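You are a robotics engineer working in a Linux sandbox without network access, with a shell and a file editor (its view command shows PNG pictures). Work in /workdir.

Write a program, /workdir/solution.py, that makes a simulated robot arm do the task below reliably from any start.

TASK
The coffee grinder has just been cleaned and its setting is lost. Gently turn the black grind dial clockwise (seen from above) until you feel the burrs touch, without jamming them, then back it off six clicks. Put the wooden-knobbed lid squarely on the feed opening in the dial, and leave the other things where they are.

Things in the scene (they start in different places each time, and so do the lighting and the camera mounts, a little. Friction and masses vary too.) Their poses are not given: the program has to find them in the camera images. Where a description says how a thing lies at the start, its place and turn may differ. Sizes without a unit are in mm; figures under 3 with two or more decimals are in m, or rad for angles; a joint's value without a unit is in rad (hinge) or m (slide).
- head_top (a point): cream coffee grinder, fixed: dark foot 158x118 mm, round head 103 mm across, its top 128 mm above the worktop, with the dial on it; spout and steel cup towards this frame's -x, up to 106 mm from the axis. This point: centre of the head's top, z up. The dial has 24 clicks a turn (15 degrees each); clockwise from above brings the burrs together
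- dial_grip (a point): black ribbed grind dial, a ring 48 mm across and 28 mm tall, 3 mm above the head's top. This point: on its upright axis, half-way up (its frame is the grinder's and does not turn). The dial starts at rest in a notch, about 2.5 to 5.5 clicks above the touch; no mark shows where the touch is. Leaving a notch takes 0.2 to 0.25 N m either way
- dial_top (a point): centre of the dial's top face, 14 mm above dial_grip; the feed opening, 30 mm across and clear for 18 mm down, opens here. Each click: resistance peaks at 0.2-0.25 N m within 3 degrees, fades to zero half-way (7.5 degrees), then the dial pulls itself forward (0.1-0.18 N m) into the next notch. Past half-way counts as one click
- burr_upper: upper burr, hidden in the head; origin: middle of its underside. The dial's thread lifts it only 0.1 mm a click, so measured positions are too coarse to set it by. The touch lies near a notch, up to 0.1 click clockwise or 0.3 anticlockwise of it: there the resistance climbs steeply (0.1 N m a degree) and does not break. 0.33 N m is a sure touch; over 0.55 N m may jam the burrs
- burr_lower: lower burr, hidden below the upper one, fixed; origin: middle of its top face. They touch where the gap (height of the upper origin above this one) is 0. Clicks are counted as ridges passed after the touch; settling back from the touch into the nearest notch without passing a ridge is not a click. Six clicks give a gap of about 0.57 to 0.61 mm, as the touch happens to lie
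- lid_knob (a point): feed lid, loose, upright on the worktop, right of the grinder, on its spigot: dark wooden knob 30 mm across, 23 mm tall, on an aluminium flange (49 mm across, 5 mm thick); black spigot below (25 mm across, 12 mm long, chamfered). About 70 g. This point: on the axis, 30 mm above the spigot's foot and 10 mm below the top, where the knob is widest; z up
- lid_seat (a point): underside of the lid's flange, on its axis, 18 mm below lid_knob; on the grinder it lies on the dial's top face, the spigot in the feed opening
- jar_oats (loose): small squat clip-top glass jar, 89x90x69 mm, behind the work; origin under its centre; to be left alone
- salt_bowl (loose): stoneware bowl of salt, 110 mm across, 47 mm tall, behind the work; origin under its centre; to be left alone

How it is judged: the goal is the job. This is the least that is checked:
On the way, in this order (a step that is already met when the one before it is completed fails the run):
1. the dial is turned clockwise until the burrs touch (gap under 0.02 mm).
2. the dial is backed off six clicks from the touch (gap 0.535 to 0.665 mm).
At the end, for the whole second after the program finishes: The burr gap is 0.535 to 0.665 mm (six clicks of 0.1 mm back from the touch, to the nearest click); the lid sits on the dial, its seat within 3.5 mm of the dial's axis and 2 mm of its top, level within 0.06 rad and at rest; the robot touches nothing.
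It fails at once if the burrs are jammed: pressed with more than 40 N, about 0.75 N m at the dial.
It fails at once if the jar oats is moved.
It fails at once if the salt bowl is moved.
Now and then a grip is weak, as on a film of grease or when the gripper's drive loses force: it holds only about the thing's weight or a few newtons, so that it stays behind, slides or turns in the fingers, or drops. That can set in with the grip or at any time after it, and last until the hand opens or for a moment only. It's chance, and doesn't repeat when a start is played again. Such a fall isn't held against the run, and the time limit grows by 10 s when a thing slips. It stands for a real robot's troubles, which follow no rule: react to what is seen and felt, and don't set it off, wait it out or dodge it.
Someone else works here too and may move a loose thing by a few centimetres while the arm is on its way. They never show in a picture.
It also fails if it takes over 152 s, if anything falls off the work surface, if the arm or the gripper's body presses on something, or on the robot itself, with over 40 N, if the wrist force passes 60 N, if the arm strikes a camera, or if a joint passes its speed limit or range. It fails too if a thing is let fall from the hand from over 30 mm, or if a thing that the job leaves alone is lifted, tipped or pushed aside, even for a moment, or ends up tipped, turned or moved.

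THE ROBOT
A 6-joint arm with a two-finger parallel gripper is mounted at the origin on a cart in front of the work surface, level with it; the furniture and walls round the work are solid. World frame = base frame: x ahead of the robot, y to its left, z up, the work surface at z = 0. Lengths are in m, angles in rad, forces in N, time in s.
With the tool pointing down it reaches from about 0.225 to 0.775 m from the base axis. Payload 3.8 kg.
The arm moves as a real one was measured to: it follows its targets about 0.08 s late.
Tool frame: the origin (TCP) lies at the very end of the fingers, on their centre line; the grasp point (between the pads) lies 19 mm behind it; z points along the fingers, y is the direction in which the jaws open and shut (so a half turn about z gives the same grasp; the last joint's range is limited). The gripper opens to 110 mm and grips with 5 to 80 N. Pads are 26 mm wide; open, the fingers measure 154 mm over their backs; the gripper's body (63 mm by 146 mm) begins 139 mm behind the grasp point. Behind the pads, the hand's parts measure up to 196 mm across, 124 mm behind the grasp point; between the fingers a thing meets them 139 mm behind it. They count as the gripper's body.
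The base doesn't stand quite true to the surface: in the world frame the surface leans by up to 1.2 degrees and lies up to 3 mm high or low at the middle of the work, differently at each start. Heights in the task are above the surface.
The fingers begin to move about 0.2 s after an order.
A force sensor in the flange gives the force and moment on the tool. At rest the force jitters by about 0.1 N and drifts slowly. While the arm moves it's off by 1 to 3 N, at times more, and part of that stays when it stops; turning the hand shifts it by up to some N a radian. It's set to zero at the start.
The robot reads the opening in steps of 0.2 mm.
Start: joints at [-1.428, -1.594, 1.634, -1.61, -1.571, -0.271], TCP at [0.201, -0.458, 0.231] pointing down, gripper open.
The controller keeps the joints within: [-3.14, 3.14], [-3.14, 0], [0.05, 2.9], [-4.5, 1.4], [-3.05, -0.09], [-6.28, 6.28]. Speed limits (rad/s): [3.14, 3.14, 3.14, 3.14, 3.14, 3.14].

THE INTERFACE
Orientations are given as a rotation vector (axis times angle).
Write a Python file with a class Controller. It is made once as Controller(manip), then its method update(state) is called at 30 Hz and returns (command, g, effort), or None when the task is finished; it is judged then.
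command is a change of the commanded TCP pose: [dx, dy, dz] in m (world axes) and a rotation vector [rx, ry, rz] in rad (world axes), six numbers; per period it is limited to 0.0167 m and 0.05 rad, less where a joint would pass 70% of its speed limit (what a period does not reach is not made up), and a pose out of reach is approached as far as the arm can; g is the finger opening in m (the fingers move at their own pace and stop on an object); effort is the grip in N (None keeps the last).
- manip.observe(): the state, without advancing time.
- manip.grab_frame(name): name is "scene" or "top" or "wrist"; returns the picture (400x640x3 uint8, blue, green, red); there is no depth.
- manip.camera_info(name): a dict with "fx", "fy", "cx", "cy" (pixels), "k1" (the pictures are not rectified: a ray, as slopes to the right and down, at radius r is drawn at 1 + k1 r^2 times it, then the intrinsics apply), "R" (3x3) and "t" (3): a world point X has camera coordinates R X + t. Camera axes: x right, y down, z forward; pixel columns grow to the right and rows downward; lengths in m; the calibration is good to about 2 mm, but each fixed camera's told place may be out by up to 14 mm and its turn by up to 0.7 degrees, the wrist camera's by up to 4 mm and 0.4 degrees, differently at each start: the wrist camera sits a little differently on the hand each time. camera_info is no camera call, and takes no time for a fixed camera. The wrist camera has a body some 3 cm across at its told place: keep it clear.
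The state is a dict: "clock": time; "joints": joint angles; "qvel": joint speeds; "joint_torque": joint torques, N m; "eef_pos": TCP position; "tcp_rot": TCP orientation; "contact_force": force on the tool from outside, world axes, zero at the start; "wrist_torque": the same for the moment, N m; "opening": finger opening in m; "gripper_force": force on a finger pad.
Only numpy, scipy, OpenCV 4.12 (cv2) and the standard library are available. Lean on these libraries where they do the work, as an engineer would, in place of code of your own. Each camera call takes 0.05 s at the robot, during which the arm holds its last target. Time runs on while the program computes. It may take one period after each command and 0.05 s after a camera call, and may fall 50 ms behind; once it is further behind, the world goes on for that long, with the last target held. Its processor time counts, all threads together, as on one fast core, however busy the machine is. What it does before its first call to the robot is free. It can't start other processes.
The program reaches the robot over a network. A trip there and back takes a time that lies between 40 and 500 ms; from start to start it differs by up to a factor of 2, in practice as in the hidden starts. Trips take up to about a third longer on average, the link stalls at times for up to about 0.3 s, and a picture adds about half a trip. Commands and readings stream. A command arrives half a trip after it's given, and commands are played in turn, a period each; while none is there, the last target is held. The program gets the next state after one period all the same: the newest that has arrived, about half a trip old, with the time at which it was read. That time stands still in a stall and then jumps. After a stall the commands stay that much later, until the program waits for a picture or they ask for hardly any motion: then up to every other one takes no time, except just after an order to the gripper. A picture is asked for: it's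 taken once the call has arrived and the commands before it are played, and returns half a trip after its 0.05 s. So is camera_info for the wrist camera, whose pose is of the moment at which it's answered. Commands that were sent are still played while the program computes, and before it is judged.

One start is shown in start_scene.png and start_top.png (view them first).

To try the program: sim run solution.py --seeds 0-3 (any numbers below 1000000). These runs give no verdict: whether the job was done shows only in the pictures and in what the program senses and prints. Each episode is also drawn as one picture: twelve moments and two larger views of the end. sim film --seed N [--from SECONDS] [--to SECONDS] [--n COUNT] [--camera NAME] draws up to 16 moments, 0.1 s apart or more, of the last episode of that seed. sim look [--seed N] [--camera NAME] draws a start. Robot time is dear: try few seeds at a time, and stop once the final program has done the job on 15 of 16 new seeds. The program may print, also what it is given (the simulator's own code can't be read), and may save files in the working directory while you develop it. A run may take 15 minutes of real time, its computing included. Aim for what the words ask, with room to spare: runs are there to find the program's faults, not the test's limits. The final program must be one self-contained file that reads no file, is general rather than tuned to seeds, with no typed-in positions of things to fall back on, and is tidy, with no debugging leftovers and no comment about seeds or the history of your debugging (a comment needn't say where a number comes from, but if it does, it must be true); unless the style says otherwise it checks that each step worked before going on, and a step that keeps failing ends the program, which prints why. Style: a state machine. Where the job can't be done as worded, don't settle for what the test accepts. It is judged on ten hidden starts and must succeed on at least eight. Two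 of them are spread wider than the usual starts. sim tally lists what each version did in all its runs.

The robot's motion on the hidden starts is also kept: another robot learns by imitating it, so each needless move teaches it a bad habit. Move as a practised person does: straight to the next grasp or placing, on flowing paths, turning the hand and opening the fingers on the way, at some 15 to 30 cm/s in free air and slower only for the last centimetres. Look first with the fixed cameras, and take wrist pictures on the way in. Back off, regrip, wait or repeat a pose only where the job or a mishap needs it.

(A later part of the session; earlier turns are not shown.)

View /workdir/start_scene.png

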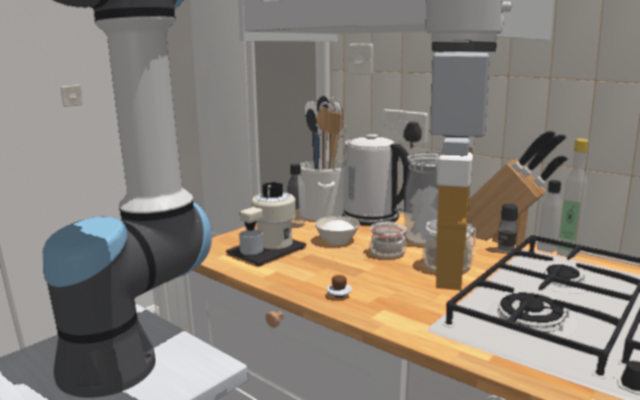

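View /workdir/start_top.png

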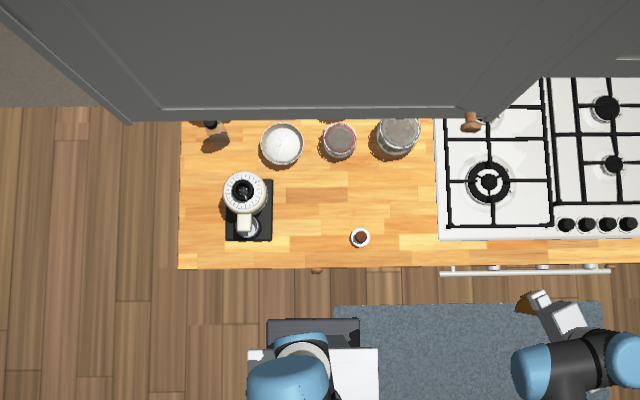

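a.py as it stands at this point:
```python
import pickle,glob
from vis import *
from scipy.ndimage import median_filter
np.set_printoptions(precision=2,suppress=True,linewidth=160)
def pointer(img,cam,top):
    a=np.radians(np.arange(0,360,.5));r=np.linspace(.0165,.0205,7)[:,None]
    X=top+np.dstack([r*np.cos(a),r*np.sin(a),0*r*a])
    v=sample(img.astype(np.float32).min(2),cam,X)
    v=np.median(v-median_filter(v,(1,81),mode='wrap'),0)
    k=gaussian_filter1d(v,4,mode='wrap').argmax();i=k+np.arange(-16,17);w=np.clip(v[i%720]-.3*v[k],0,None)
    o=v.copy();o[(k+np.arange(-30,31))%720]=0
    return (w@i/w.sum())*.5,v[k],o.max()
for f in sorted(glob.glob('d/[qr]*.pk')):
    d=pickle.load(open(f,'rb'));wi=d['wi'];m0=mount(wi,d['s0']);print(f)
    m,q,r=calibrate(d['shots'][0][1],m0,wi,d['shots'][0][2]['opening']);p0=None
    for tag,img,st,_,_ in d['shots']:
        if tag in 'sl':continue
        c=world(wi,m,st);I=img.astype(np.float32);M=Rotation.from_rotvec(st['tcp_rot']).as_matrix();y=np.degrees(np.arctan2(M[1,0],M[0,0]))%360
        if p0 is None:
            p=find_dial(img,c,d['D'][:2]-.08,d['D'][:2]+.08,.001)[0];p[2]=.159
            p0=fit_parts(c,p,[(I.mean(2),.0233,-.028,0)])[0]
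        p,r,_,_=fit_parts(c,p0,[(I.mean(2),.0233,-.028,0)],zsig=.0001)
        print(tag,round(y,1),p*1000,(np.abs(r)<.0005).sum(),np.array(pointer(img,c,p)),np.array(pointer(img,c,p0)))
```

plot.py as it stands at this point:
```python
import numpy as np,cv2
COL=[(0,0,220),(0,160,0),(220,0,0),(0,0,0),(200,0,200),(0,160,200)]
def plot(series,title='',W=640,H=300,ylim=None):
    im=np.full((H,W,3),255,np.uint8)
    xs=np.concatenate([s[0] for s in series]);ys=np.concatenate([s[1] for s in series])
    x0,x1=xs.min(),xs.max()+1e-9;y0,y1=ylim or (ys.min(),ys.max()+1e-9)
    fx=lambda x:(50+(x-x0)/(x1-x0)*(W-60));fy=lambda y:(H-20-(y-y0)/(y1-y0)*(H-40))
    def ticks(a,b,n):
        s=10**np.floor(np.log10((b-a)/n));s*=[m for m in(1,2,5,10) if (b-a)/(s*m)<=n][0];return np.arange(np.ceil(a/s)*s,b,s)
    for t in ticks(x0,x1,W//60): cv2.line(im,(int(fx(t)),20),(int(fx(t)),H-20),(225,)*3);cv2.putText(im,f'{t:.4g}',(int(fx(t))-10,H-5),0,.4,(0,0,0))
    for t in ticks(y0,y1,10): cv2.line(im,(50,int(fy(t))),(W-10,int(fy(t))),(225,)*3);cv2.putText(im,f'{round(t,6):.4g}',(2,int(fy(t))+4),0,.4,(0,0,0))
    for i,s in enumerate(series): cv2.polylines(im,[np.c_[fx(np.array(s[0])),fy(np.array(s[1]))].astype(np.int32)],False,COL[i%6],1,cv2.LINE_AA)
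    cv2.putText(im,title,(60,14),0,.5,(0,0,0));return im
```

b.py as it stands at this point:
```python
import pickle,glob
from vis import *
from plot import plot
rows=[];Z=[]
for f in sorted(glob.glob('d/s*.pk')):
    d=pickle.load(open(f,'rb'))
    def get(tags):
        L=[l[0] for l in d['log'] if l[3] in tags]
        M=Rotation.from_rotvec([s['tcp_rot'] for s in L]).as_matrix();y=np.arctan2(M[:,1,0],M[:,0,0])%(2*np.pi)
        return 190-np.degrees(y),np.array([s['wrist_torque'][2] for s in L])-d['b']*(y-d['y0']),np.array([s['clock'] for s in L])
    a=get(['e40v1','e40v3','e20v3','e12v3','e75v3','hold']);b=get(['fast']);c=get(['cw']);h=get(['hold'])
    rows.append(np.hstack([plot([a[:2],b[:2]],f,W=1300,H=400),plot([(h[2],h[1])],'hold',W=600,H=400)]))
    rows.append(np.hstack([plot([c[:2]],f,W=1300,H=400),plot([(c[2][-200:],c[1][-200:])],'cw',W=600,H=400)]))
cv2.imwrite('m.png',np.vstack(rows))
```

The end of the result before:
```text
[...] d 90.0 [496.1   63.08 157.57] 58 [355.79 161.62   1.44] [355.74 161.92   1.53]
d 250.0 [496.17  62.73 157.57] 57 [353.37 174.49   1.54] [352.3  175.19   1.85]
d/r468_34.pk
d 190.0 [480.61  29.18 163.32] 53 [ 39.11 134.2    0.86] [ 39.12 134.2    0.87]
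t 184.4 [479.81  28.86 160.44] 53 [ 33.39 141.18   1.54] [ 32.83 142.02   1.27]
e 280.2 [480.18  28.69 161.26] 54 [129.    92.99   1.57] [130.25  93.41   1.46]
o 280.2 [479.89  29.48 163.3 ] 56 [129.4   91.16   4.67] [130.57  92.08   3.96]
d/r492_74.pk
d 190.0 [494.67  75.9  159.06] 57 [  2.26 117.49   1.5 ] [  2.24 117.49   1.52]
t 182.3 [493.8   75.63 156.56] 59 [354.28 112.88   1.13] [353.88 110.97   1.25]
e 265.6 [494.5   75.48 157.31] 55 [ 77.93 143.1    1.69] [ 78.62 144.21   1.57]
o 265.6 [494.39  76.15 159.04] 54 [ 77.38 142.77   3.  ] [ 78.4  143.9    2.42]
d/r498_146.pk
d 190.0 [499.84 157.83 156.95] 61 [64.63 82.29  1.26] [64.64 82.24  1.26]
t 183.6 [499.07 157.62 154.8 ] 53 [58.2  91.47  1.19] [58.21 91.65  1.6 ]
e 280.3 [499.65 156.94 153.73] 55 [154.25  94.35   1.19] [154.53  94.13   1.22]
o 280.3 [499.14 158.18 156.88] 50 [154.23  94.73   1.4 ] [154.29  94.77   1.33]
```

```bash
cd /workdir; cat > solution.py <<'E'
"""Set the coffee grinder six clicks back from the burr touch, then put its lid on.

The top camera finds the dial and the lid roughly; the wrist camera, calibrated
on the fingers, locates them for the grasp. The touch is felt as a resistance
that climbs past that of the dial's ridges and stays. The white pointer on the
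dial shows how far it really turned, so a slip in the fingers loses no click.
"""
from collections import deque
from enum import Enum, auto

import cv2
import numpy as np
from scipy.ndimage import gaussian_filter1d, median_filter
from scipy.optimize import least_squares
from scipy.signal import windows
from scipy.spatial.transform import Rotation

DT = 1 / 30
DEG = np.pi / 180
UP = np.array([0.0, 0.0, 1.0])
WORK_AREA = (np.array([0.25, -0.45]), np.array([0.75, 0.45]))

# The dial is located by the centre of its top, the lid by the knob's widest place.
DIAL_TOP = 0.159
DIAL_HEIGHT = 0.028
DIAL_WIDTH = 0.048
KNOB_HEIGHT = 0.030
KNOB_WIDTH = 0.030
KNOB_TO_SEAT = 0.018
KNOB_TO_FLANGE = 0.013
SPIGOT_LENGTH = 0.012
PAD_HALF_WIDTH = 0.013
# Radii of the outlines as the camera sees them, a little under the nominal ones.
DIAL_OUTLINE = 0.0233
FLANGE_OUTLINE = 0.0237
KNOB_OUTLINE = 0.0147

# Hand
WIDE_OPEN = 0.110
READY_OPEN = 0.070
DIAL_EFFORT = 40.0
LID_EFFORT = 15.0
DIAL_GRIP_DEPTH = 0.023         # fingertips below the dial's top
KNOB_GRIP_DEPTH = 0.009         # fingertips below the knob's widest place
DIAL_YAW = 190 * DEG
LID_YAWS = (185 * DEG, 225 * DEG)
HOVER = 0.035
FAST, NEAR, SLOW = 0.28, 0.12, 0.06
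TURN_RATE = 60 * DEG
MAX_FORCE = 30.0

# Dial. Torques are in N m; the ridges were measured to break at about 0.4.
CLICK = 15 * DEG
CLICKS_BACK = 6
FEEL_RATE = 10 * DEG
BACK_RATE = 20 * DEG
TOUCH_TORQUE = 0.46             # least torque taken for the touch
STIFFEST_TOUCH = 0.56
OVER_RIDGE = 0.05               # the touch has to exceed the ridges by this
OVERSHOOT = 0.07                # torque allowed to build up while readings are under way
ON_RIDGE, OFF_RIDGE = 0.25, 0.15
STEEPEST = 0.15 / DEG           # ridge and burrs together, through the fingers
RIDGE_FLANK = 3.5 * DEG         # from a notch to where its ridge breaks
FREE_LEAD = 5 * DEG             # too little to jam the burrs
SLIP = 3 * DEG

SEAT_FORCE = 4.0
MAX_TRIES = 5


class Failure(Exception):
    """A step cannot be completed."""


# ---------------------------------------------------------------- geometry

def wrap(angle):
    return (angle + np.pi) % (2 * np.pi) - np.pi


def heading(angle):
    return np.array([np.cos(angle), np.sin(angle), 0.0])


def pointing_down(yaw):
    return Rotation.from_euler("xz", [np.pi, yaw])


def tool_axes(reading):
    return Rotation.from_rotvec(reading["tcp_rot"]).as_matrix()


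class Camera:
    def __init__(self, info, rotation=None, centre=None):
        self.info = info
        self.K = np.array([[info["fx"], 0, info["cx"]], [0, info["fy"], info["cy"]], [0, 0, 1.0]])
        self.R = np.asarray(info["R"]) if rotation is None else rotation
        self.centre = -self.R.T @ np.asarray(info["t"]) if centre is None else centre

    def in_tool(self, reading):
        axes = tool_axes(reading)
        return Camera(self.info, self.R @ axes, axes.T @ (self.centre - reading["eef_pos"]))

    def in_world(self, reading):
        axes = tool_axes(reading)
        return Camera(self.info, self.R @ axes.T, reading["eef_pos"] + axes @ self.centre)

    def project(self, points):
        local = (points - self.centre) @ self.R.T
        slopes = local[..., :2] / local[..., 2:]
        slopes *= 1 + self.info["k1"] * np.minimum((slopes ** 2).sum(-1, keepdims=True), 2)
        return slopes * np.diag(self.K)[:2] + self.K[:2, 2]

    def rays(self, pixels):
        distortion = np.array([self.info["k1"], 0, 0, 0.0])
        slopes = cv2.undistortPoints(pixels.reshape(-1, 1, 2), self.K, distortion).reshape(-1, 2)
        return np.c_[slopes, np.ones(len(slopes))] @ self.R

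    def sample(self, image, points):
        """The image's values at a 2-D array of points in space."""
        pixels = self.project(points).astype(np.float32)
        return cv2.remap(image, pixels[..., 0], pixels[..., 1], cv2.INTER_LINEAR)


# -------------------------------------------------------------- perception

def around(point, reach):
    return point[:2] - reach, point[:2] + reach


def plan_view(image, camera, area, height, step):
    """The picture redrawn to scale on a level plane, and each pixel's place."""
    x, y = np.meshgrid(*(np.arange(lo, hi, step) for lo, hi in zip(*area)), indexing="ij")
    points = np.dstack([x, y, np.full_like(x, height)])
    return camera.sample(image, points), points


def ring_means(view, inner, outer, step, sectors=1):
    """Means over the sectors of a ring round each pixel, in rising order."""
    size = int(outer / step) + 1
    i, j = np.mgrid[-size:size + 1, -size:size + 1]
    radius = np.hypot(i, j) * step
    sector = np.floor(np.arctan2(j, i) / (2 * np.pi) * sectors) % sectors
    masks = [(radius >= inner) & (radius <= outer) & (sector == k) for k in range(sectors)]
    return np.sort([cv2.filter2D(view, -1, np.float32(m / m.sum())) for m in masks], axis=0)


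def best_place(score, points, least):
    index = np.unravel_index(score.argmax(), score.shape)
    return points[index] if score[index] > least else None


def spot_dial(image, camera, area):
    """Rough place of a black disc in a pale ring, or None."""
    step = 0.002
    view, points = plan_view(image, camera, area, DIAL_TOP - DIAL_HEIGHT / 2, step)
    ring = ring_means(view.min(2), 0.031, 0.046, step, 6)[:3].mean(0)
    disc = ring_means(view.max(2), 0, 0.021, step)[0]
    return best_place(ring - disc, points + UP * DIAL_HEIGHT / 2, 35)


def spot_lid(image, camera, area, height=KNOB_HEIGHT):
    """Rough place of a dark brown disc in a colourless ring, or None."""
    step = 0.0015
    view, points = plan_view(image, camera, area, height - 0.005, step)
    blue, green, red = cv2.split(view)
    ring = ring_means(blue - np.abs(red - blue), 0.017, 0.023, step, 6)[1:5].mean(0)
    disc = ring_means(green, 0, 0.011, step)[0]
    brown = ring_means((red - green) / (red + 10), 0, 0.011, step)[0]
    return best_place((ring - disc) * np.clip(brown / 0.25, 0, 1), points + UP * 0.005, 20)


def find_edges(channel, camera, points, normals, reach):
    """Pixels of the steepest rise along each normal, and the rise per mm there."""
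    step = 0.0002
    offsets = np.arange(-reach, reach + step / 2, step)
    profiles = camera.sample(channel, points[:, None] + offsets[:, None] * normals[:, None])
    rise = gaussian_filter1d(profiles, 2, axis=1, order=1, mode="nearest")
    peak = np.clip(rise.argmax(1), 1, len(offsets) - 2)
    before, at, after = (rise[np.arange(len(points)), peak + k] for k in (-1, 0, 1))
    shift = np.clip(0.5 * (before - after) / np.minimum(before - 2 * at + after, -1e-6), -1, 1)
    edges = points + (offsets[peak] + shift * step)[:, None] * normals
    return camera.project(edges), at * 0.001 / step


def fit_cylinder(channel, camera, guess, radius, bottom, top, known_height=False):
    """Fit an upright cylinder that is darker in the channel than what is round it.

    Its ends lie at bottom and top above the point sought. Returns that point
    and the share of the outline that agrees with it.
    """
    angles = np.linspace(0, 2 * np.pi, 72, endpoint=False)
    normals = np.array([heading(a) for a in angles])
    free = np.eye(3)[:2 if known_height else 3]
    point = np.array(guess, float)
    for reach in (0.005, 0.003, 0.002):
        levels = np.where(normals @ (camera.centre - point) > radius, bottom, top)
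        outline = point + radius * normals + levels[:, None] * UP
        pixels, rise = find_edges(channel, camera, outline, normals, reach)
        clear = rise > 4
        if clear.sum() < 12:
            return point, 0.0
        rays, levels = camera.rays(pixels[clear]), levels[clear]

        def misfit(shift):
            centre = point + shift @ free
            depth = (centre[2] + levels - camera.centre[2]) / rays[:, 2]
            return np.hypot(*(camera.centre + rays * depth[:, None] - centre)[:, :2].T) - radius

        fit = least_squares(misfit, np.zeros(len(free)), loss="cauchy", f_scale=0.0003, x_scale=0.001)
        point = point + fit.x @ free
    return point, np.sum(np.abs(fit.fun) < 0.0006) / len(angles)


def fit_dial(image, camera, guess, known_height=False):
    return fit_cylinder(image.mean(2), camera, guess, DIAL_OUTLINE, -DIAL_HEIGHT, 0, known_height)


def paleness(image):
    """Near zero on wood, lit or in shadow; high on bare metal."""
    return image[..., 0] - 0.45 * image[..., 2]


def fit_flange(image, camera, guess):
    return fit_cylinder(-paleness(image), camera, guess, FLANGE_OUTLINE, -KNOB_TO_SEAT, -KNOB_TO_FLANGE)


def fit_knob(image, camera, guess):
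    return fit_cylinder(paleness(image), camera, guess, KNOB_OUTLINE, 0, 0, known_height=True)


def read_pointer(image, camera, dial):
    """World angle of the white line on the dial's top, or None."""
    angles = np.arange(720) * DEG / 2
    radii = np.linspace(0.0165, 0.0205, 7)[:, None, None]
    polar = camera.sample(image.min(2), dial + radii * np.array([heading(a) for a in angles]))
    line = np.median(polar - median_filter(polar, (1, 81), mode="wrap"), axis=0)
    peak = gaussian_filter1d(line, 4, mode="wrap").argmax()
    if line[peak] < 20:
        return None
    near = peak + np.arange(-16, 17)
    return np.average(near, weights=np.maximum(line[near % 720] - 0.3 * line[peak], 0)) * DEG / 2


def calibrate_mount(image, told, opening):
    """Correct the wrist camera's pose in the tool frame by the edges of the finger pads."""
    edges = []      # point, direction of the edge, direction out of the pad
    for side in (-1, 1):
        y = side * opening / 2
        edges += [([x, y, 0], [1, 0, 0], [0, -side, 0]) for x in np.linspace(-0.01, 0.01, 20)]
        edges += [([PAD_HALF_WIDTH, y, z], [0, 0, 1], [1, 0, 0]) for z in np.linspace(-0.008, -0.075, 40)]
    points, along, outward = np.array(edges, float).transpose(1, 0, 2)
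    spread = np.repeat([0.0025, 0.004], 3)

    def corrected(error):
        return Camera(told.info, Rotation.from_rotvec(error[3:]).as_matrix() @ told.R, told.centre + error[:3])

    def misfit(error, pixels):
        camera = corrected(error)
        start = camera.project(points)
        line, gap = camera.project(points + 0.001 * along) - start, pixels - start
        across = (line[:, 0] * gap[:, 1] - line[:, 1] * gap[:, 0]) / np.hypot(*line.T)
        return np.r_[across, error / spread]

    error = np.zeros(6)
    blue = np.ascontiguousarray(image[..., 0])
    for reach in (0.009, 0.003, 0.002):
        pixels, _ = find_edges(blue, corrected(error), points, outward, reach)
        fit = least_squares(misfit, error, args=(pixels,), loss="soft_l1", f_scale=0.6, x_scale=spread)
        error = fit.x
    if np.median(np.abs(fit.fun)) > 1:
        raise Failure("the fingers cannot be made out in the wrist camera")
    return corrected(error)


class Ridges:
    """Follows the dial's ridges in the torque while the hand turns one way."""

    def __init__(self):
        self.peak = 0.0         # the highest torque at which a ridge broke
        self.restart()

    def restart(self):
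        self.rise = 0.0         # the highest torque on the present ridge
        self.broke_at = None    # travel at which the last ridge broke
        self.felt_at = 0.0      # travel at which the dial last resisted

    def add(self, travel, torque):
        if torque > ON_RIDGE:
            self.rise = max(self.rise, torque)
            self.felt_at = travel
        elif torque < OFF_RIDGE and self.rise:
            self.peak = max(self.peak, self.rise)
            self.rise = 0.0
            self.broke_at = self.felt_at

    @property
    def touch_torque(self):
        return np.clip(self.peak + OVER_RIDGE, TOUCH_TORQUE, STIFFEST_TOUCH)


# ----------------------------------------------------------- state machine

class State(Enum):
    SURVEY = auto()
    REACH_DIAL = auto()
    GRIP_DIAL = auto()
    FEEL_FOR_TOUCH = auto()
    CHECK_TOUCH = auto()
    BACK_OFF = auto()
    CHECK_SETTING = auto()
    REGRIP_DIAL = auto()
    REACH_LID = auto()
    LOCATE_LID = auto()
    SEARCH_LID = auto()
    GRIP_LID = auto()
    CARRY_LID = auto()
    SEAT_LID = auto()
    CHECK_LID = auto()
    DONE = auto()


class Controller:
    """Each state is the method of the same name, and returns the next state.

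    A state that moves the robot is a generator: it sets the targets (position,
    yaw, opening, effort) and yields once for each control period.
    """

    def __init__(self, manip):
        self.manip = manip
        self.reading = manip.observe()
        self.position = np.array(self.reading["eef_pos"], float)
        axes = tool_axes(self.reading)
        self.yaw = self.start_yaw = DIAL_YAW + wrap(np.arctan2(axes[1, 0], axes[0, 0]) - DIAL_YAW)
        self.sent = self.position, Rotation.from_matrix(axes)
        self.opening, self.effort = WIDE_OPEN, DIAL_EFFORT
        self.recent = deque(maxlen=8)
        self.tries = {}

        self.mount = None           # wrist camera in the tool frame
        self.dial = self.lid = None
        self.held = None            # from the TCP to the lid in the hand
        self.first_notch = None     # pointer angles: at the start, now, and as wanted
        self.pointer = None
        self.setting = None
        self.pointer_lead = None    # pointer angle less hand yaw, in the present grip
        self.torque_drift = 0.0     # sensor offset per radian of yaw
        self.ridges = Ridges()

        self.state = State.SURVEY
        self.machine = self.run()

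    def update(self, state):
        self.reading = state
        self.recent.append(state)
        if next(self.machine, State.DONE) is State.DONE:
            return None
        rotation = pointing_down(self.yaw)
        command = np.r_[self.position - self.sent[0], (rotation * self.sent[1].inv()).as_rotvec()]
        self.sent = self.position, rotation
        return command, self.opening, self.effort

    def run(self):
        try:
            while self.state is not State.DONE:
                outcome = getattr(self, self.state.name.lower())()
                self.state = outcome if isinstance(outcome, State) else (yield from outcome)
            print("Done: the dial is six clicks back from the touch and the lid is on.")
        except Failure as reason:
            print(f"Gave up in {self.state.name}: {reason}.")

    def retry(self, trouble):
        """Report a mishap, and give up if it keeps happening."""
        self.tries[trouble] = self.tries.get(trouble, 0) + 1
        if self.tries[trouble] >= MAX_TRIES:
            raise Failure(f"{trouble}, {MAX_TRIES} times")
        print(f"{self.reading['clock']:.1f} s: {trouble}")

    # ---- sensing

    def picture(self, name):
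        image = self.manip.grab_frame(name).astype(np.float32)
        self.reading = self.manip.observe()
        return image

    def look(self):
        image = self.picture("wrist")
        return image, self.mount.in_world(self.reading)

    def look_at_pointer(self):
        """Update the pointer's angle; tell whether the dial has slipped in the grip."""
        expected = self.yaw + self.pointer_lead
        while True:
            image, camera = self.look()
            centre, agreement = fit_dial(image, camera, self.dial, known_height=True)
            angle = read_pointer(image, camera, centre if agreement > 0.4 else self.dial)
            if angle is not None:
                break
            self.retry("the dial's pointer cannot be seen")
        self.pointer = expected + wrap(angle - expected)
        return abs(self.pointer - expected) > SLIP

    def hand_yaw(self):
        axes = tool_axes(self.reading)
        return self.yaw + wrap(np.arctan2(axes[1, 0], axes[0, 0]) - self.yaw)

    def dial_torque(self):
        """The dial's resistance to turning clockwise."""
        return self.reading["wrist_torque"][2] - self.torque_drift * (self.hand_yaw() - self.start_yaw)

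    def recent_mean(self, key):
        return np.mean([reading[key] for reading in self.recent], axis=0)

    def holds(self, width):
        return abs(self.reading["opening"] - width) < 0.007

    def grip_is_firm(self):
        return self.reading["gripper_force"] > 0.5 * self.effort

    def guard_force(self):
        if np.linalg.norm(self.reading["contact_force"]) > MAX_FORCE:
            raise Failure("the hand is pressing on something")

    # ---- moving

    def glide(self, *legs, yaw=None):
        """Pass through (point, speed) legs without stopping, turning the hand on the way."""
        points = np.array([self.position] + [point for point, _ in legs])
        times = np.linalg.norm(np.diff(points, axis=0), axis=1) / [speed for _, speed in legs] + 1e-3
        yaw = self.yaw if yaw is None else yaw
        times = np.r_[0, np.cumsum(times)] * max(1, abs(yaw - self.yaw) / TURN_RATE / times.sum())
        poses = np.c_[points, np.interp(times, times[[0, -1]], [self.yaw, yaw])]
        blend = windows.hann(15)[1:-1]
        ticks = np.arange(1 - len(blend), times[-1] / DT + len(blend)) * DT
        path = [np.convolve(np.interp(ticks, times, axis), blend / blend.sum(), "valid") for axis in poses.T]
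        for pose in np.transpose(path)[1:]:
            self.guard_force()
            self.position, self.yaw = pose[:3], pose[3]
            yield

    def close_on(self, width, effort):
        """Close the fingers; tell whether they hold a thing of that width firmly."""
        self.opening, self.effort = 0.0, effort
        deadline = self.reading["clock"] + 2.0
        while self.reading["clock"] < deadline and self.reading["opening"] > width / 2:
            yield
            if self.holds(width) and self.grip_is_firm():
                return True
        return False

    def let_go(self):
        self.opening = READY_OPEN
        for _ in range(10):
            yield

    def lid_view(self):
        """The pose for a close look: over the lid, set back so the fingers do not hide it."""
        return self.lid + UP * HOVER + 0.012 * heading(self.yaw)

    def beside_grinder(self, towards, height):
        """The point at that height, on the way to another, where the hand clears the grinder."""
        way = (towards - self.dial) * [1, 1, 0]
        distance = np.linalg.norm(way)
        return self.dial + way * min(1, 0.10 / max(distance, 1e-3)) + UP * (height - self.dial[2])

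    # ---- states: the dial

    def survey(self):
        image, camera = self.picture("top"), Camera(self.manip.camera_info("top"))
        self.dial = spot_dial(image, camera, WORK_AREA)
        self.lid = spot_lid(image, camera, WORK_AREA)
        if self.dial is None or self.lid is None:
            self.retry("the top camera does not show both the dial and the lid")
            return State.SURVEY
        told = Camera(self.manip.camera_info("wrist")).in_tool(self.reading)
        self.mount = calibrate_mount(self.picture("wrist"), told, self.reading["opening"])
        return State.REACH_DIAL

    def reach_dial(self):
        yield from self.glide((self.dial + UP * HOVER, FAST), yaw=DIAL_YAW)
        image, camera = self.look()
        rough = spot_dial(image, camera, around(self.dial, 0.09))
        if rough is not None:
            dial, agreement = fit_dial(image, camera, rough)
            if agreement > 0.5 and abs(dial[2] - DIAL_TOP) < 0.015:
                self.first_notch = self.pointer = read_pointer(image, camera, dial)
        if self.first_notch is None:
            self.dial = self.dial if rough is None else rough
            self.retry("the wrist camera does not show the dial clearly")
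            return State.REACH_DIAL
        self.lid = self.lid + dial - self.dial      # the top camera's error is much the same for both
        self.dial = dial
        return State.GRIP_DIAL

    def grip_dial(self):
        self.opening = READY_OPEN
        yield from self.glide((self.dial + UP * 0.012, NEAR), (self.dial - UP * DIAL_GRIP_DEPTH, NEAR))
        self.torque_drift = self.recent_mean("wrist_torque")[2] / (self.yaw - self.start_yaw)
        self.pointer_lead = self.pointer - self.yaw
        if (yield from self.close_on(DIAL_WIDTH, DIAL_EFFORT)):
            return State.FEEL_FOR_TOUCH
        return State.REGRIP_DIAL

    def regrip_dial(self):
        self.retry("the grip on the dial is weak")
        yield from self.let_go()
        self.look_at_pointer()
        self.pointer_lead = self.pointer - self.yaw
        if not (yield from self.close_on(DIAL_WIDTH, DIAL_EFFORT)):
            return State.REGRIP_DIAL
        return State.FEEL_FOR_TOUCH if self.setting is None else State.BACK_OFF

    def feel_for_touch(self):
        """Turn clockwise, never further ahead of the readings than the burrs could bear."""
        ridges, start, rate = self.ridges, self.yaw, 0.0
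        ridges.restart()
        deadline = self.reading["clock"] + 45
        while self.reading["clock"] < deadline:
            self.guard_force()
            travel, torque = start - self.hand_yaw(), self.dial_torque()
            ridges.add(travel, torque)
            if not self.grip_is_firm():
                return State.REGRIP_DIAL
            if torque > ridges.touch_torque or travel - ridges.felt_at > 1.3 * CLICK:
                return State.CHECK_TOUCH
            limit = travel + (ridges.touch_torque + OVERSHOOT - max(torque, 0)) / STEEPEST
            if ridges.broke_at is not None and torque < ON_RIDGE:
                limit = max(limit, min(travel + FREE_LEAD, ridges.broke_at + CLICK - RIDGE_FLANK))
            rate = np.clip((limit - (start - self.yaw)) / 0.15, 0, min(FEEL_RATE, rate + DEG))
            self.yaw -= rate * DT
            yield
        raise Failure("the burrs are not felt to touch")

    def check_touch(self):
        """A ridge gives way while the hand rests; the burrs do not."""
        pressed = self.dial_torque() > self.ridges.touch_torque
        slipped = self.look_at_pointer()
        # Pressed against the burrs, the dial stands up to 6 degrees past a notch.
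        clicks = round((self.first_notch - self.pointer - 3 * DEG) / CLICK)
        if pressed and self.dial_torque() > ON_RIDGE and clicks >= 2:
            self.setting = self.first_notch + (CLICKS_BACK - clicks) * CLICK
            if slipped:
                self.pointer_lead = self.pointer - self.yaw
            print(f"The burrs touch {clicks} clicks in, at {self.dial_torque():.2f} N m.")
            return State.BACK_OFF
        if slipped:
            return State.REGRIP_DIAL
        self.retry("the dial stopped short of the touch")
        if clicks < 2:
            self.ridges.peak = max(self.ridges.peak, self.dial_torque())
        return State.FEEL_FOR_TOUCH

    def back_off(self):
        start, goal, rate = self.yaw, self.setting - self.pointer_lead, 0.0
        way, ridges = np.sign(goal - start), Ridges()
        while abs(goal - self.yaw) > 0.05 * DEG:
            self.guard_force()
            travel = way * (self.hand_yaw() - start)
            ridges.add(travel, -way * self.dial_torque())
            if not self.grip_is_firm() or travel - ridges.felt_at > 1.7 * CLICK:
                break
            rate = min(BACK_RATE, rate + 3 * DEG, abs(goal - self.yaw) / (2.5 * DT))
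            self.yaw += way * rate * DT
            yield
        return State.CHECK_SETTING

    def check_setting(self):
        slipped = self.look_at_pointer()
        if abs(self.pointer - self.setting) <= SLIP:
            return State.REACH_LID
        if slipped or not self.grip_is_firm():
            return State.REGRIP_DIAL
        self.retry("the dial is not yet six clicks back")
        return State.BACK_OFF

    # ---- states: the lid

    def reach_lid(self):
        yield from self.let_go()
        yaw = np.clip(self.yaw, *LID_YAWS)
        over = self.dial + UP * 0.022
        view = self.lid + UP * HOVER + 0.012 * heading(yaw)
        yield from self.glide((over, NEAR), (self.beside_grinder(view, over[2]), FAST), (view, FAST), yaw=yaw)
        return State.LOCATE_LID

    def locate_lid(self):
        image, camera = self.look()
        rough = spot_lid(image, camera, around(self.lid, 0.10), self.lid[2])
        if rough is None:
            return State.SEARCH_LID
        lid, agreement = fit_flange(image, camera, rough)
        if agreement > 0.55 and abs(lid[2] - rough[2]) < 0.015:
            self.lid = lid
            return State.GRIP_LID
        self.retry("the lid is not in clear view")
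        self.lid = rough
        yield from self.glide((self.lid_view(), NEAR))
        return State.LOCATE_LID

    def search_lid(self):
        self.retry("the lid has to be searched for")
        raise Failure("the lid is lost")

    def grip_lid(self):
        yield from self.glide((self.lid + UP * 0.022, NEAR), (self.lid - UP * KNOB_GRIP_DEPTH, SLOW))
        if (yield from self.close_on(KNOB_WIDTH, LID_EFFORT)):
            return State.CARRY_LID
        self.retry("the lid is not gripped firmly")
        yield from self.let_go()
        yield from self.glide((self.lid + UP * 0.022, NEAR), (self.lid_view(), NEAR))
        return State.LOCATE_LID

    def carry_lid(self):
        self.held = UP * KNOB_GRIP_DEPTH
        over = self.dial + UP * (KNOB_HEIGHT + 0.013) - self.held
        lift = self.position + UP * 0.025
        for _ in self.glide((lift, NEAR), (self.beside_grinder(lift, over[2]), FAST), (over, 0.2)):
            yield
            if not self.holds(KNOB_WIDTH):
                return State.SEARCH_LID
        image, camera = self.look()
        if not self.holds(KNOB_WIDTH):
            return State.SEARCH_LID
        return State.SEAT_LID

    def seat_lid(self):
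        seated = self.dial + UP * KNOB_TO_SEAT - self.held
        unloaded = self.reading["contact_force"][2]
        yield from self.glide((seated + UP * (SPIGOT_LENGTH - 0.002), SLOW))
        while self.reading["contact_force"][2] - unloaded < SEAT_FORCE and self.reading["eef_pos"][2] > seated[2] - 0.005:
            lead = self.reading["eef_pos"][2] - self.position[2]
            self.position = self.position - UP * np.clip((0.003 - lead) / 3, 0, 0.02 * DT)
            yield
        print("seat", (self.reading["eef_pos"][2] - seated[2]) * 1000)
        return State.CHECK_LID

    def check_lid(self):
        yield from self.let_go()
        yield from self.glide((self.position + UP * 0.04, NEAR))
        image, camera = self.look()
        knob, agreement = fit_knob(image, camera, self.dial + UP * KNOB_TO_SEAT)
        print(knob - self.dial, agreement)
        return State.DONE
E
cat > devtail.py <<'E'

import pickle as _pk
_Base=Controller
class Controller(_Base):
    def __init__(s,m):
        s.D={'log':[],'shots':[]};s._last=None
        super().__init__(m)
    def picture(s,name):
        im=super().picture(name)
        s.D['shots'].append(dict(state=s.state.name,name=name,img=im.astype(np.uint8),st=s.reading,mount=None if s.mount is None else (s.mount.info,s.mount.R,s.mount.centre),dial=s.dial,lid=s.lid,info=s.manip.camera_info('top') if name=='top' else None))
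        return im
    def hook(s,out): return out
    def update(s,st):
        try: out=super().update(st)
        except Exception:
            s.save();raise
        s.D['log'].append(dict(st=st,p=s.position,yaw=s.yaw,state=s.state.name,g=s.opening,tq=s.dial_torque()))
        if out is None: s.save();return None
        return s.hook(out)
    def save(s):
        key='%d_%d'%tuple(np.abs(s.D['shots'][0]['info']['t'][:2])*1e4)
        seq=[];last=None
        for l in s.D['log']:
            if l['state']!=last: last=l['state'];seq.append(f"{last}@{l['st']['clock']:.1f}")
        cw=[l['tq'] for l in s.D['log'] if l['state']=='FEEL_FOR_TOUCH'] or [0]
        print(key,' '.join(seq))
        print('dial',np.round(s.dial,4),'lid',np.round(s.lid,4),'ridge %.3f maxcw %.3f drift %.3f'%(s.ridges.peak,max(cw),s.torque_drift),'seterr',None if s.setting is None else round((s.pointer-s.setting)/DEG,2))
        _pk.dump(s.D,open(f'd/L{key}.pk','wb'))
E
cat solution.py devtail.py > dev.py; sim run dev.py --seeds 0-3
```

```text
seed 0: ran (49.39 s, 0.14 s of it while the program computed)
  peaks (forces smoothed over 0.04 s; joint_speed as a share of its limit): {'wrist_N': 23.35, 'joint_speed': 0.24}
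  printed:
    The burrs touch 5 clicks in, at 0.56 N m.
    seat 4.730409512491929
    [-0.00074221 -0.0003933   0.018     ] 0.5555555555555556
    Done: the dial is six clicks back from the touch and the lid is on.
    110_5676 REACH_DIAL@0.0 GRIP_DIAL@4.9 FEEL_FOR_TOUCH@7.6 BACK_OFF@28.3 REACH_LID@34.2 GRIP_LID@37.4 CARRY_LID@40.3 SEAT_LID@42.2 CHECK_LID@45.8 DONE@47.0
    dial [0.4902 0.1329 0.1609] lid [ 0.4391 -0.1179  0.0336] ridge 0.428 maxcw 0.475 drift -0.046 seterr -0.2
seed 1: ran (41.64 s, 0.28 s of it while the program computed)
  peaks (forces smoothed over 0.04 s; joint_speed as a share of its limit): {'wrist_N': 22.53, 'joint_speed': 0.25}
  printed:
    The burrs touch 4 clicks in, at 0.52 N m.
    seat -2.4332352325002473
    [-0.00015039 -0.00015414  0.018     ] 0.7083333333333334
    Done: the dial is six clicks back from the touch and the lid is on.
    126_5246 REACH_DIAL@0.0 GRIP_DIAL@4.6 FEEL_FOR_TOUCH@7.0 BACK_OFF@19.9 REACH_LID@25.4 GRIP_LID@28.8 CARRY_LID@31.5 SEAT_LID@33.7 CHECK_LID@38.4 DONE@39.4
    dial [0.5049 0.1576 0.163 ] lid [ 0.4399 -0.2296  0.0329] ridge 0.333 maxcw 0.450 drift -0.067 seterr 1.09
seed 2: ran (44.09 s, 0.14 s of it while the program computed)
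  peaks (forces smoothed over 0.04 s; joint_speed as a share of its limit): {'wrist_N': 25.25, 'joint_speed': 0.23}; upsets: ['lid was moved 19 mm at 31.4 s']
  printed:
    The burrs touch 4 clicks in, at 0.54 N m.
    seat 3.3667493314208095
    [-0.00068194 -0.00060225  0.018     ] 0.5833333333333334
    Done: the dial is six clicks back from the touch and the lid is on.
    170_5538 REACH_DIAL@0.0 GRIP_DIAL@4.5 FEEL_FOR_TOUCH@7.2 BACK_OFF@22.6 REACH_LID@28.3 GRIP_LID@31.4 CARRY_LID@34.5 SEAT_LID@36.3 CHECK_LID@40.6 DONE@41.7
    dial [0.4962 0.0629 0.1568] lid [ 0.4871 -0.1863  0.0277] ridge 0.381 maxcw 0.460 drift 0.001 seterr -0.33
seed 3: ran (43.08 s, 0.14 s of it while the program computed)
  peaks (forces smoothed over 0.04 s; joint_speed as a share of its limit): {'wrist_N': 18.34, 'joint_speed': 0.24}; upsets: ['lid was moved 25 mm at 3.4 s']
  printed:
    The burrs touch 4 clicks in, at 0.48 N m.
    seat 2.1454724568543138
    [-0.0006259   0.00025899  0.018     ] 0.6388888888888888
    Done: the dial is six clicks back from the touch and the lid is on.
    24_5431 REACH_DIAL@0.0 GRIP_DIAL@4.6 FEEL_FOR_TOUCH@7.1 BACK_OFF@22.1 REACH_LID@27.9 GRIP_LID@31.1 CARRY_LID@33.9 SEAT_LID@36.0 CHECK_LID@39.7 DONE@40.8
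    dial [0.5    0.1578 0.1573] lid [ 0.4954 -0.1714  0.0278] ridge 0.402 maxcw 0.419 drift 0.000 seterr 0.06
seed 0 drawn, picture: /workdir/pics/film_19_0.png
seed 1 drawn, picture: /workdir/pics/film_19_1.png
seed 2 drawn, picture: /workdir/pics/film_19_2.png
seed 3 drawn, picture: /workdir/pics/film_19_3.png
4 run
```

```bash
cd /workdir; cat > b.py <<'E'
import pickle,glob,sys
import numpy as np,cv2
from scipy.spatial.transform import Rotation
from plot import plot
rows=[];Z=[]
for f in (sorted(glob.glob('d/L*.pk')) if len(sys.argv)<2 else [f'd/L{k}.pk' for k in sys.argv[1:]]):
    d=pickle.load(open(f,'rb'))
    L=[l for l in d['log'] if l['state'] in('FEEL_FOR_TOUCH','BACK_OFF','REGRIP_DIAL')]
    M=Rotation.from_rotvec([l['st']['tcp_rot'] for l in L]).as_matrix();y=190-np.degrees(np.arctan2(M[:,1,0],M[:,0,0]))%360
    t=np.array([l['st']['clock'] for l in L]);tq=np.array([l['tq'] for l in L])
    S=[l for l in d['log'] if l['state'] in('SEAT_LID','CHECK_LID')] or d['log'][-50:];ts=np.array([l['st']['clock'] for l in S]);z=np.array([l['st']['eef_pos'][2] for l in S])
    rows.append(np.hstack([plot([(y,tq)],f,W=750),plot([(t,y),(t,np.array([l['st']['gripper_force'] for l in L]))],'turn',W=550),plot([(ts,np.array([l['st']['contact_force'][i] for l in S])) for i in range(3)]+[(ts,np.minimum(z-z.min(),.03)*1000)],'seat',W=600)]))
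    Z.append(np.hstack([cv2.resize(s['img'][140:300,240:400],None,fx=3,fy=3,interpolation=cv2.INTER_CUBIC) for s in d['shots'][-3:]]))
cv2.imwrite('m.png',np.vstack(rows));cv2.imwrite('w.png',np.vstack(Z))
E
python3 b.py
```

View /workdir/m.png

View /workdir/w.png

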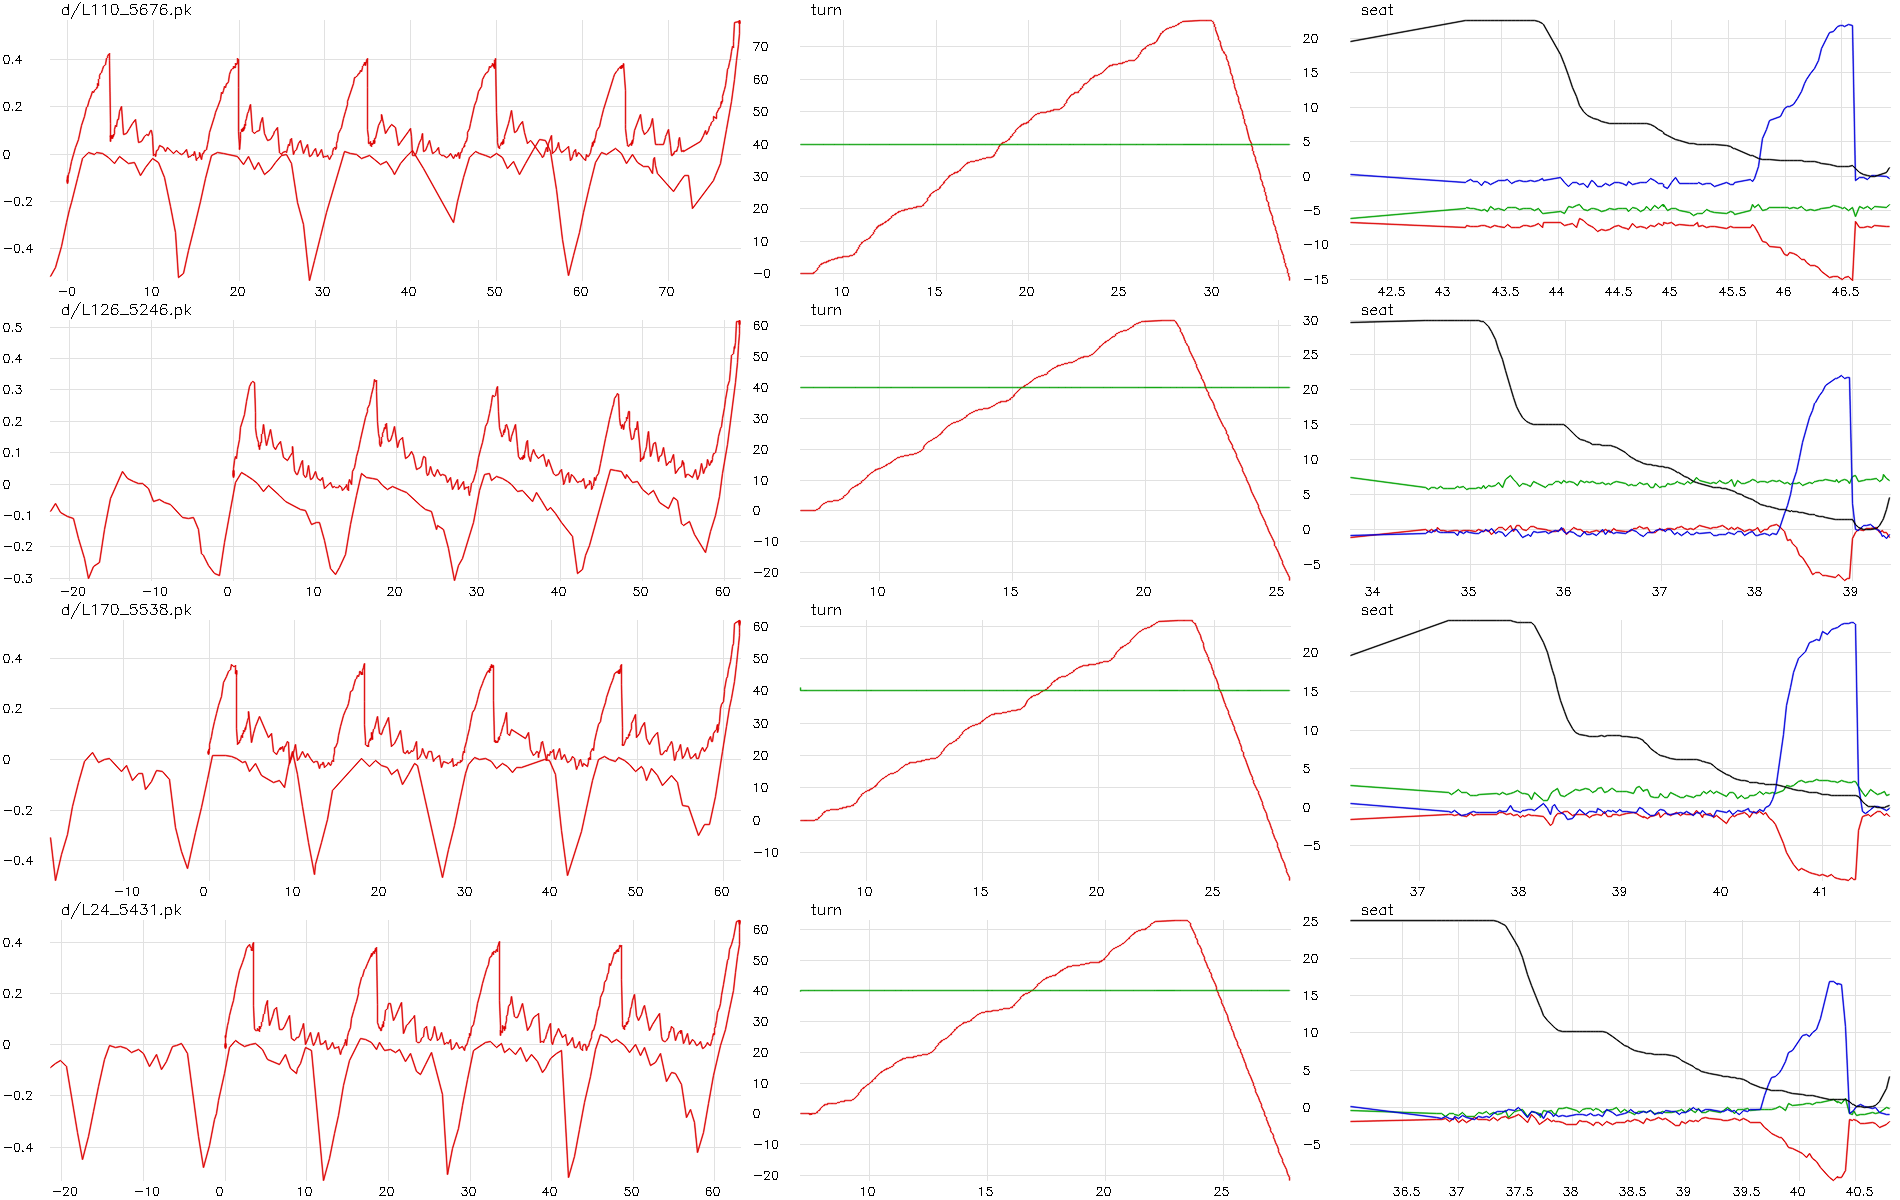

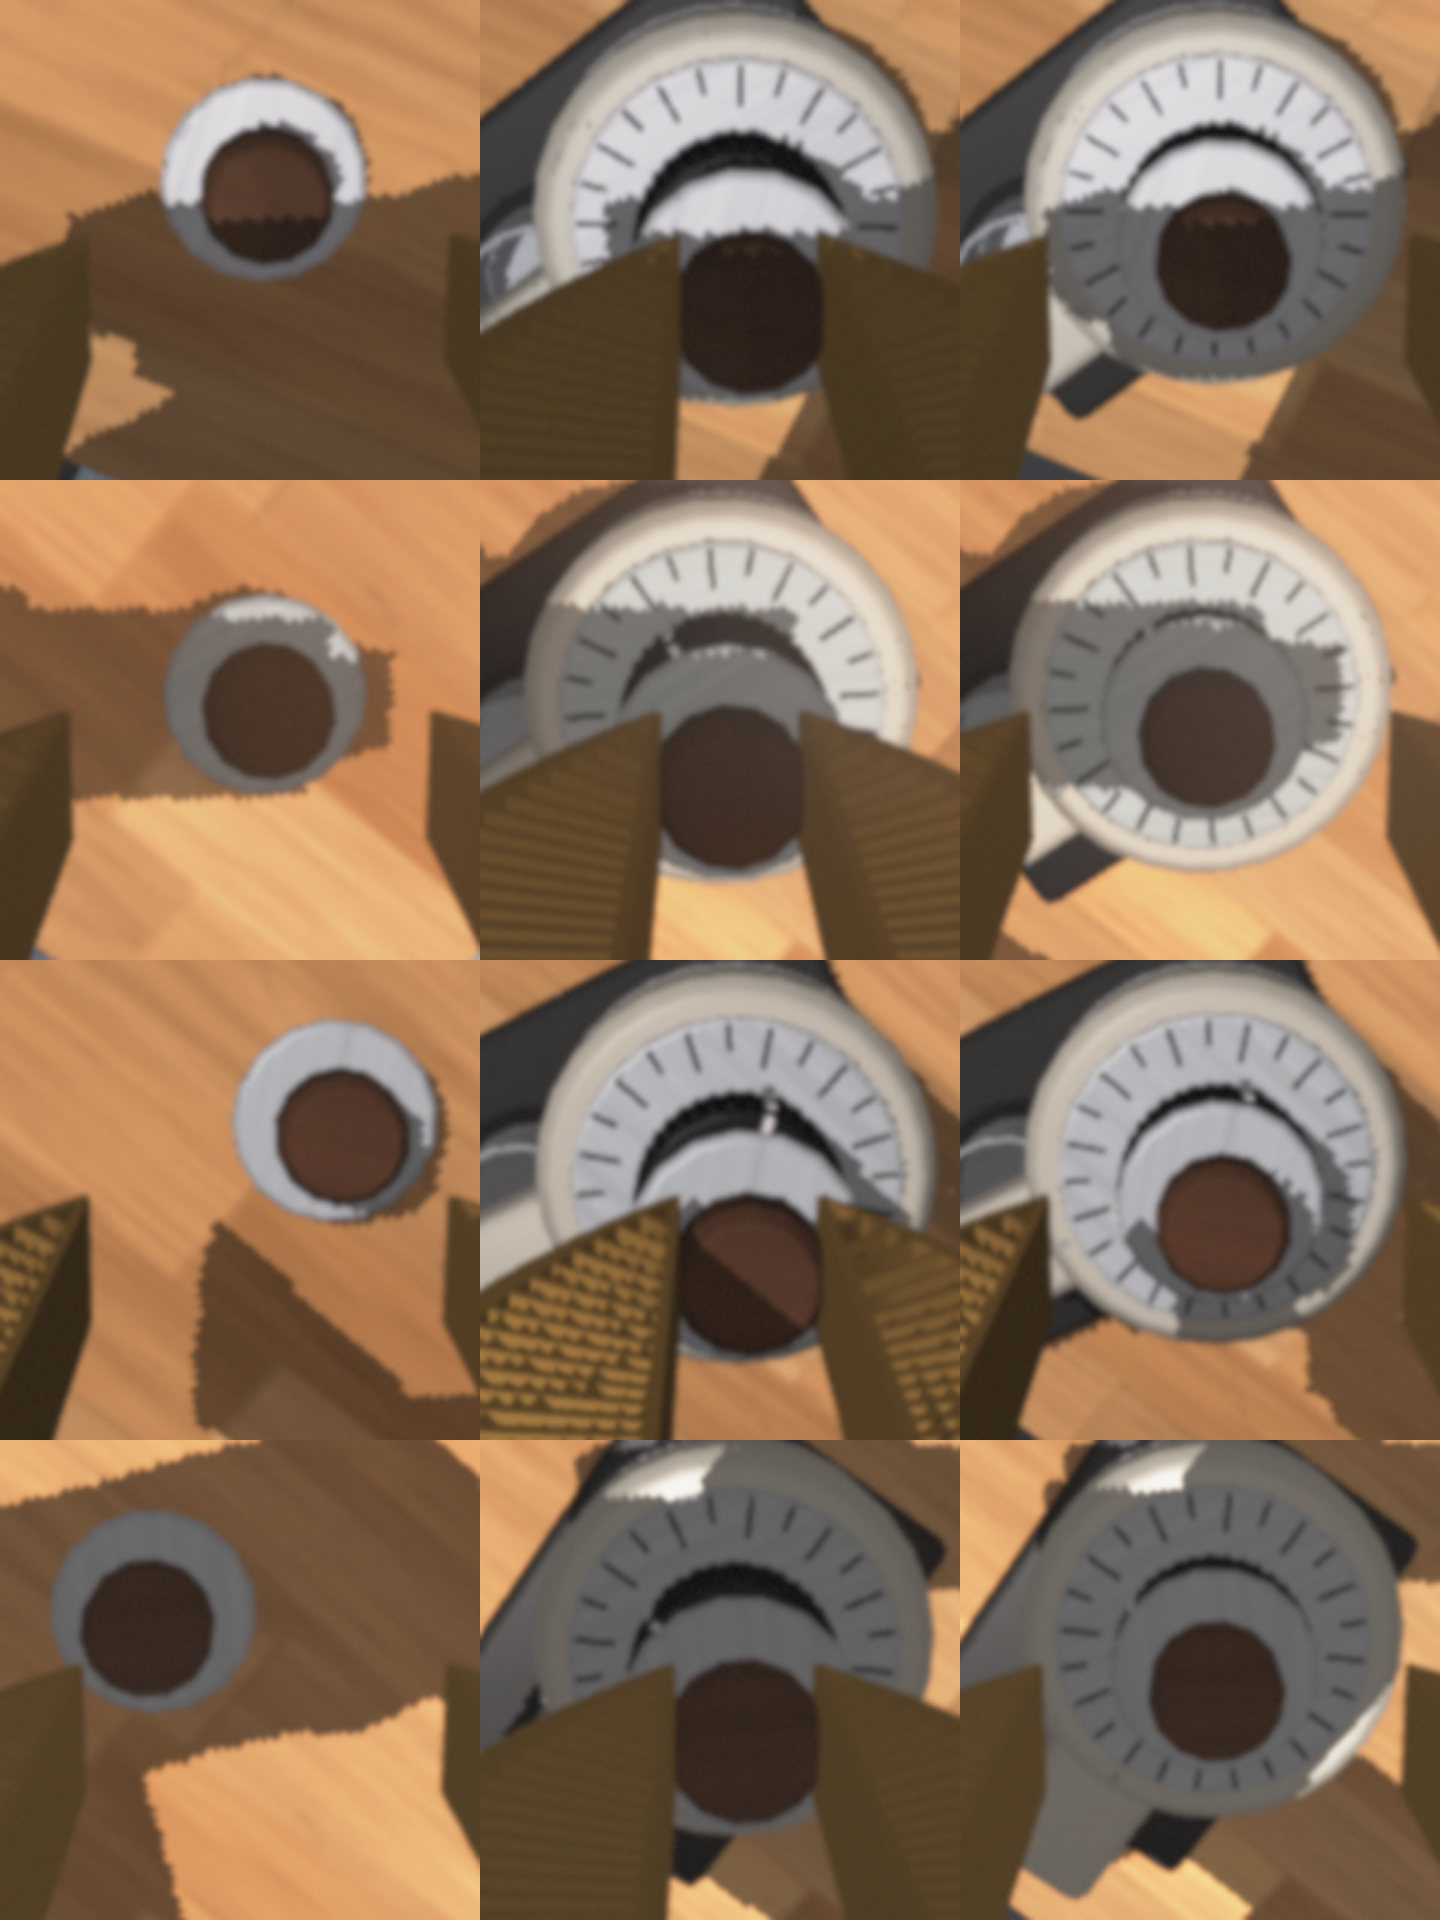

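```bash
cd /workdir; cat > a.py <<'E'
import pickle,glob
import solution as S
from solution import *
np.set_printoptions(precision=1,suppress=True,linewidth=160)
def cam(s): return Camera(*s['mount']).in_world(s['st'])
DS=[pickle.load(open(f,'rb')) for f in sorted(glob.glob('d/L*.pk'))]
for gam in (.6,1,1.5,2.2):
  print('gamma',gam)
  for d in DS:
    lin=lambda im:(128*(im.astype(np.float32)/128)**gam).astype(np.float32)
    sd=[s for s in d['shots'] if s['state']=='REACH_DIAL'][-1];sl=[s for s in d['shots'] if s['state']=='LOCATE_LID'][-1]
    fin=d['shots'][-1]
    zg=min(l['st']['eef_pos'][2] for l in d['log'] if l['state'] in('GRIP_LID','CARRY_LID'))
    L=[l['st'] for l in d['log'] if l['state']=='SEAT_LID'];f0=np.median([s['contact_force'][2] for s in L]);zc=[s['eef_pos'][2] for s in L if s['contact_force'][2]-f0<1.5][-1]
    D,a=fit_dial(lin(sd['img']),cam(sd),fin['dial'])
    im=lin(sl['img']);k=.45**gam;pale=im[...,0]-k*im[...,2]
    F,b=fit_cylinder(-pale,cam(sl),fin['lid'],FLANGE_OUTLINE,-.018,-.013)
    K,c=fit_cylinder(im[...,0]*1,cam(sl),fin['lid'],KNOB_OUTLINE,0,0)
    K2,c2=fit_cylinder(lin(fin['img'])[...,0]*1,cam(fin),fin['dial']+UP*.018,KNOB_OUTLINE,0,0)
    print(D*1000,F*1000,K*1000,K2*1000,np.round([a,b,c,c2],2),'err %.1f'%(1000*((zc-zg)-(D[2]+.018-F[2]))),'knob-knob err %.1f'%(1000*((zc-zg)-(K2[2]-K[2]))))
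E
python3 a.py
```

```text
gamma 0.6
[489.3 132.6 157.9] [ 439.3 -117.8   34.8] [ 439.7 -118.    38.2] [491.8 133.8 191.7] [0.8 1.  0.9 0.8] err 9.3 knob-knob err -3.1
[504.6 157.4 161.8] [ 440.1 -229.4   33.6] [ 440.9 -228.8   40.2] [506.6 159.3 188.6] [0.8 1.  1.  0.9] err -0.3 knob-knob err -2.4
[495.3  62.5 153.7] [ 487.2 -186.1   29. ] [ 487.2 -186.3   32.6] [497.2  64.2 187.6] [0.8 1.  1.  0.9] err 8.1 knob-knob err -4.1
[499.5 157.7 155.4] [ 495.5 -171.3   28.5] [ 495.3 -171.3   32.2] [500.6 159.3 184.4] [0.9 1.  0.9 0.9] err 5.0 knob-knob err -2.3
gamma 1
[490.1 132.9 160.8] [ 439.1 -117.9   33.6] [ 440.8 -117.5   42.9] [492.6 134.2 194.8] [0.8 1.  0.8 0.8] err 5.3 knob-knob err -1.5
[505.  157.7 163.5] [ 439.9 -229.6   32.9] [ 441.2 -228.4   42. ] [506.9 159.5 190. ] [0.8 1.  1.  0.9] err -2.6 knob-knob err -2.1
[496.3  62.9 156.9] [ 487.  -186.3   27.7] [ 487.4 -185.7   35.1] [497.7  64.7 190. ] [0.8 1.  1.  0.9] err 3.6 knob-knob err -4.1
[500.  157.8 157.2] [ 495.4 -171.4   27.9] [ 495.7 -171.1   34.2] [500.9 159.7 186.3] [0.9 1.  0.9 0.9] err 2.5 knob-knob err -2.3
gamma 1.5
[491.5 133.4 164.9] [ 438.7 -118.2   31.6] [ 441.3 -117.1   45.9] [493.5 134.7 198.1] [0.8 1.  0.8 0.8] err -0.8 knob-knob err -1.8
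[505.3 157.8 164.9] [ 439.7 -229.8   32. ] [ 441.5 -228.    43.9] [507.2 159.8 191.6] [0.8 1.  1.  0.9] err -4.9 knob-knob err -1.8
[497.   63.1 159.7] [ 486.9 -186.6   25.9] [ 487.8 -185.    38.3] [498.3  65.2 192.6] [0.8 1.  0.9 0.8] err -1.0 knob-knob err -3.5
[500.4 157.9 159.2] [ 495.2 -171.4   27. ] [ 496.2 -170.9   36.4] [501.3 160.1 188.5] [0.9 1.  0.9 0.9] err -0.3 knob-knob err -2.2
gamma 2.2
[493.3 133.9 170.1] [ 438.1 -118.5   28.4] [ 442.  -116.7   49.5] [494.2 135.1 201.1] [0.7 1.  0.8 0.7] err -9.2 knob-knob err -1.2
[505.9 158.2 167.1] [ 439.5 -230.1   30.6] [ 441.9 -227.6   46.4] [507.5 160.2 193.6] [0.7 0.9 1.  0.9] err -8.5 knob-knob err -1.2
[497.8  63.4 162.2] [ 486.6 -187.    23.2] [ 488.1 -184.3   41.9] [499.   65.8 195.6] [0.8 1.  0.8 0.8] err -6.1 knob-knob err -2.8
[501.  157.9 161.3] [ 494.9 -171.5   25.7] [ 496.7 -170.7   39. ] [501.8 160.7 191.1] [0.9 1.  0.9 0.9] err -3.7 knob-knob err -2.3
```

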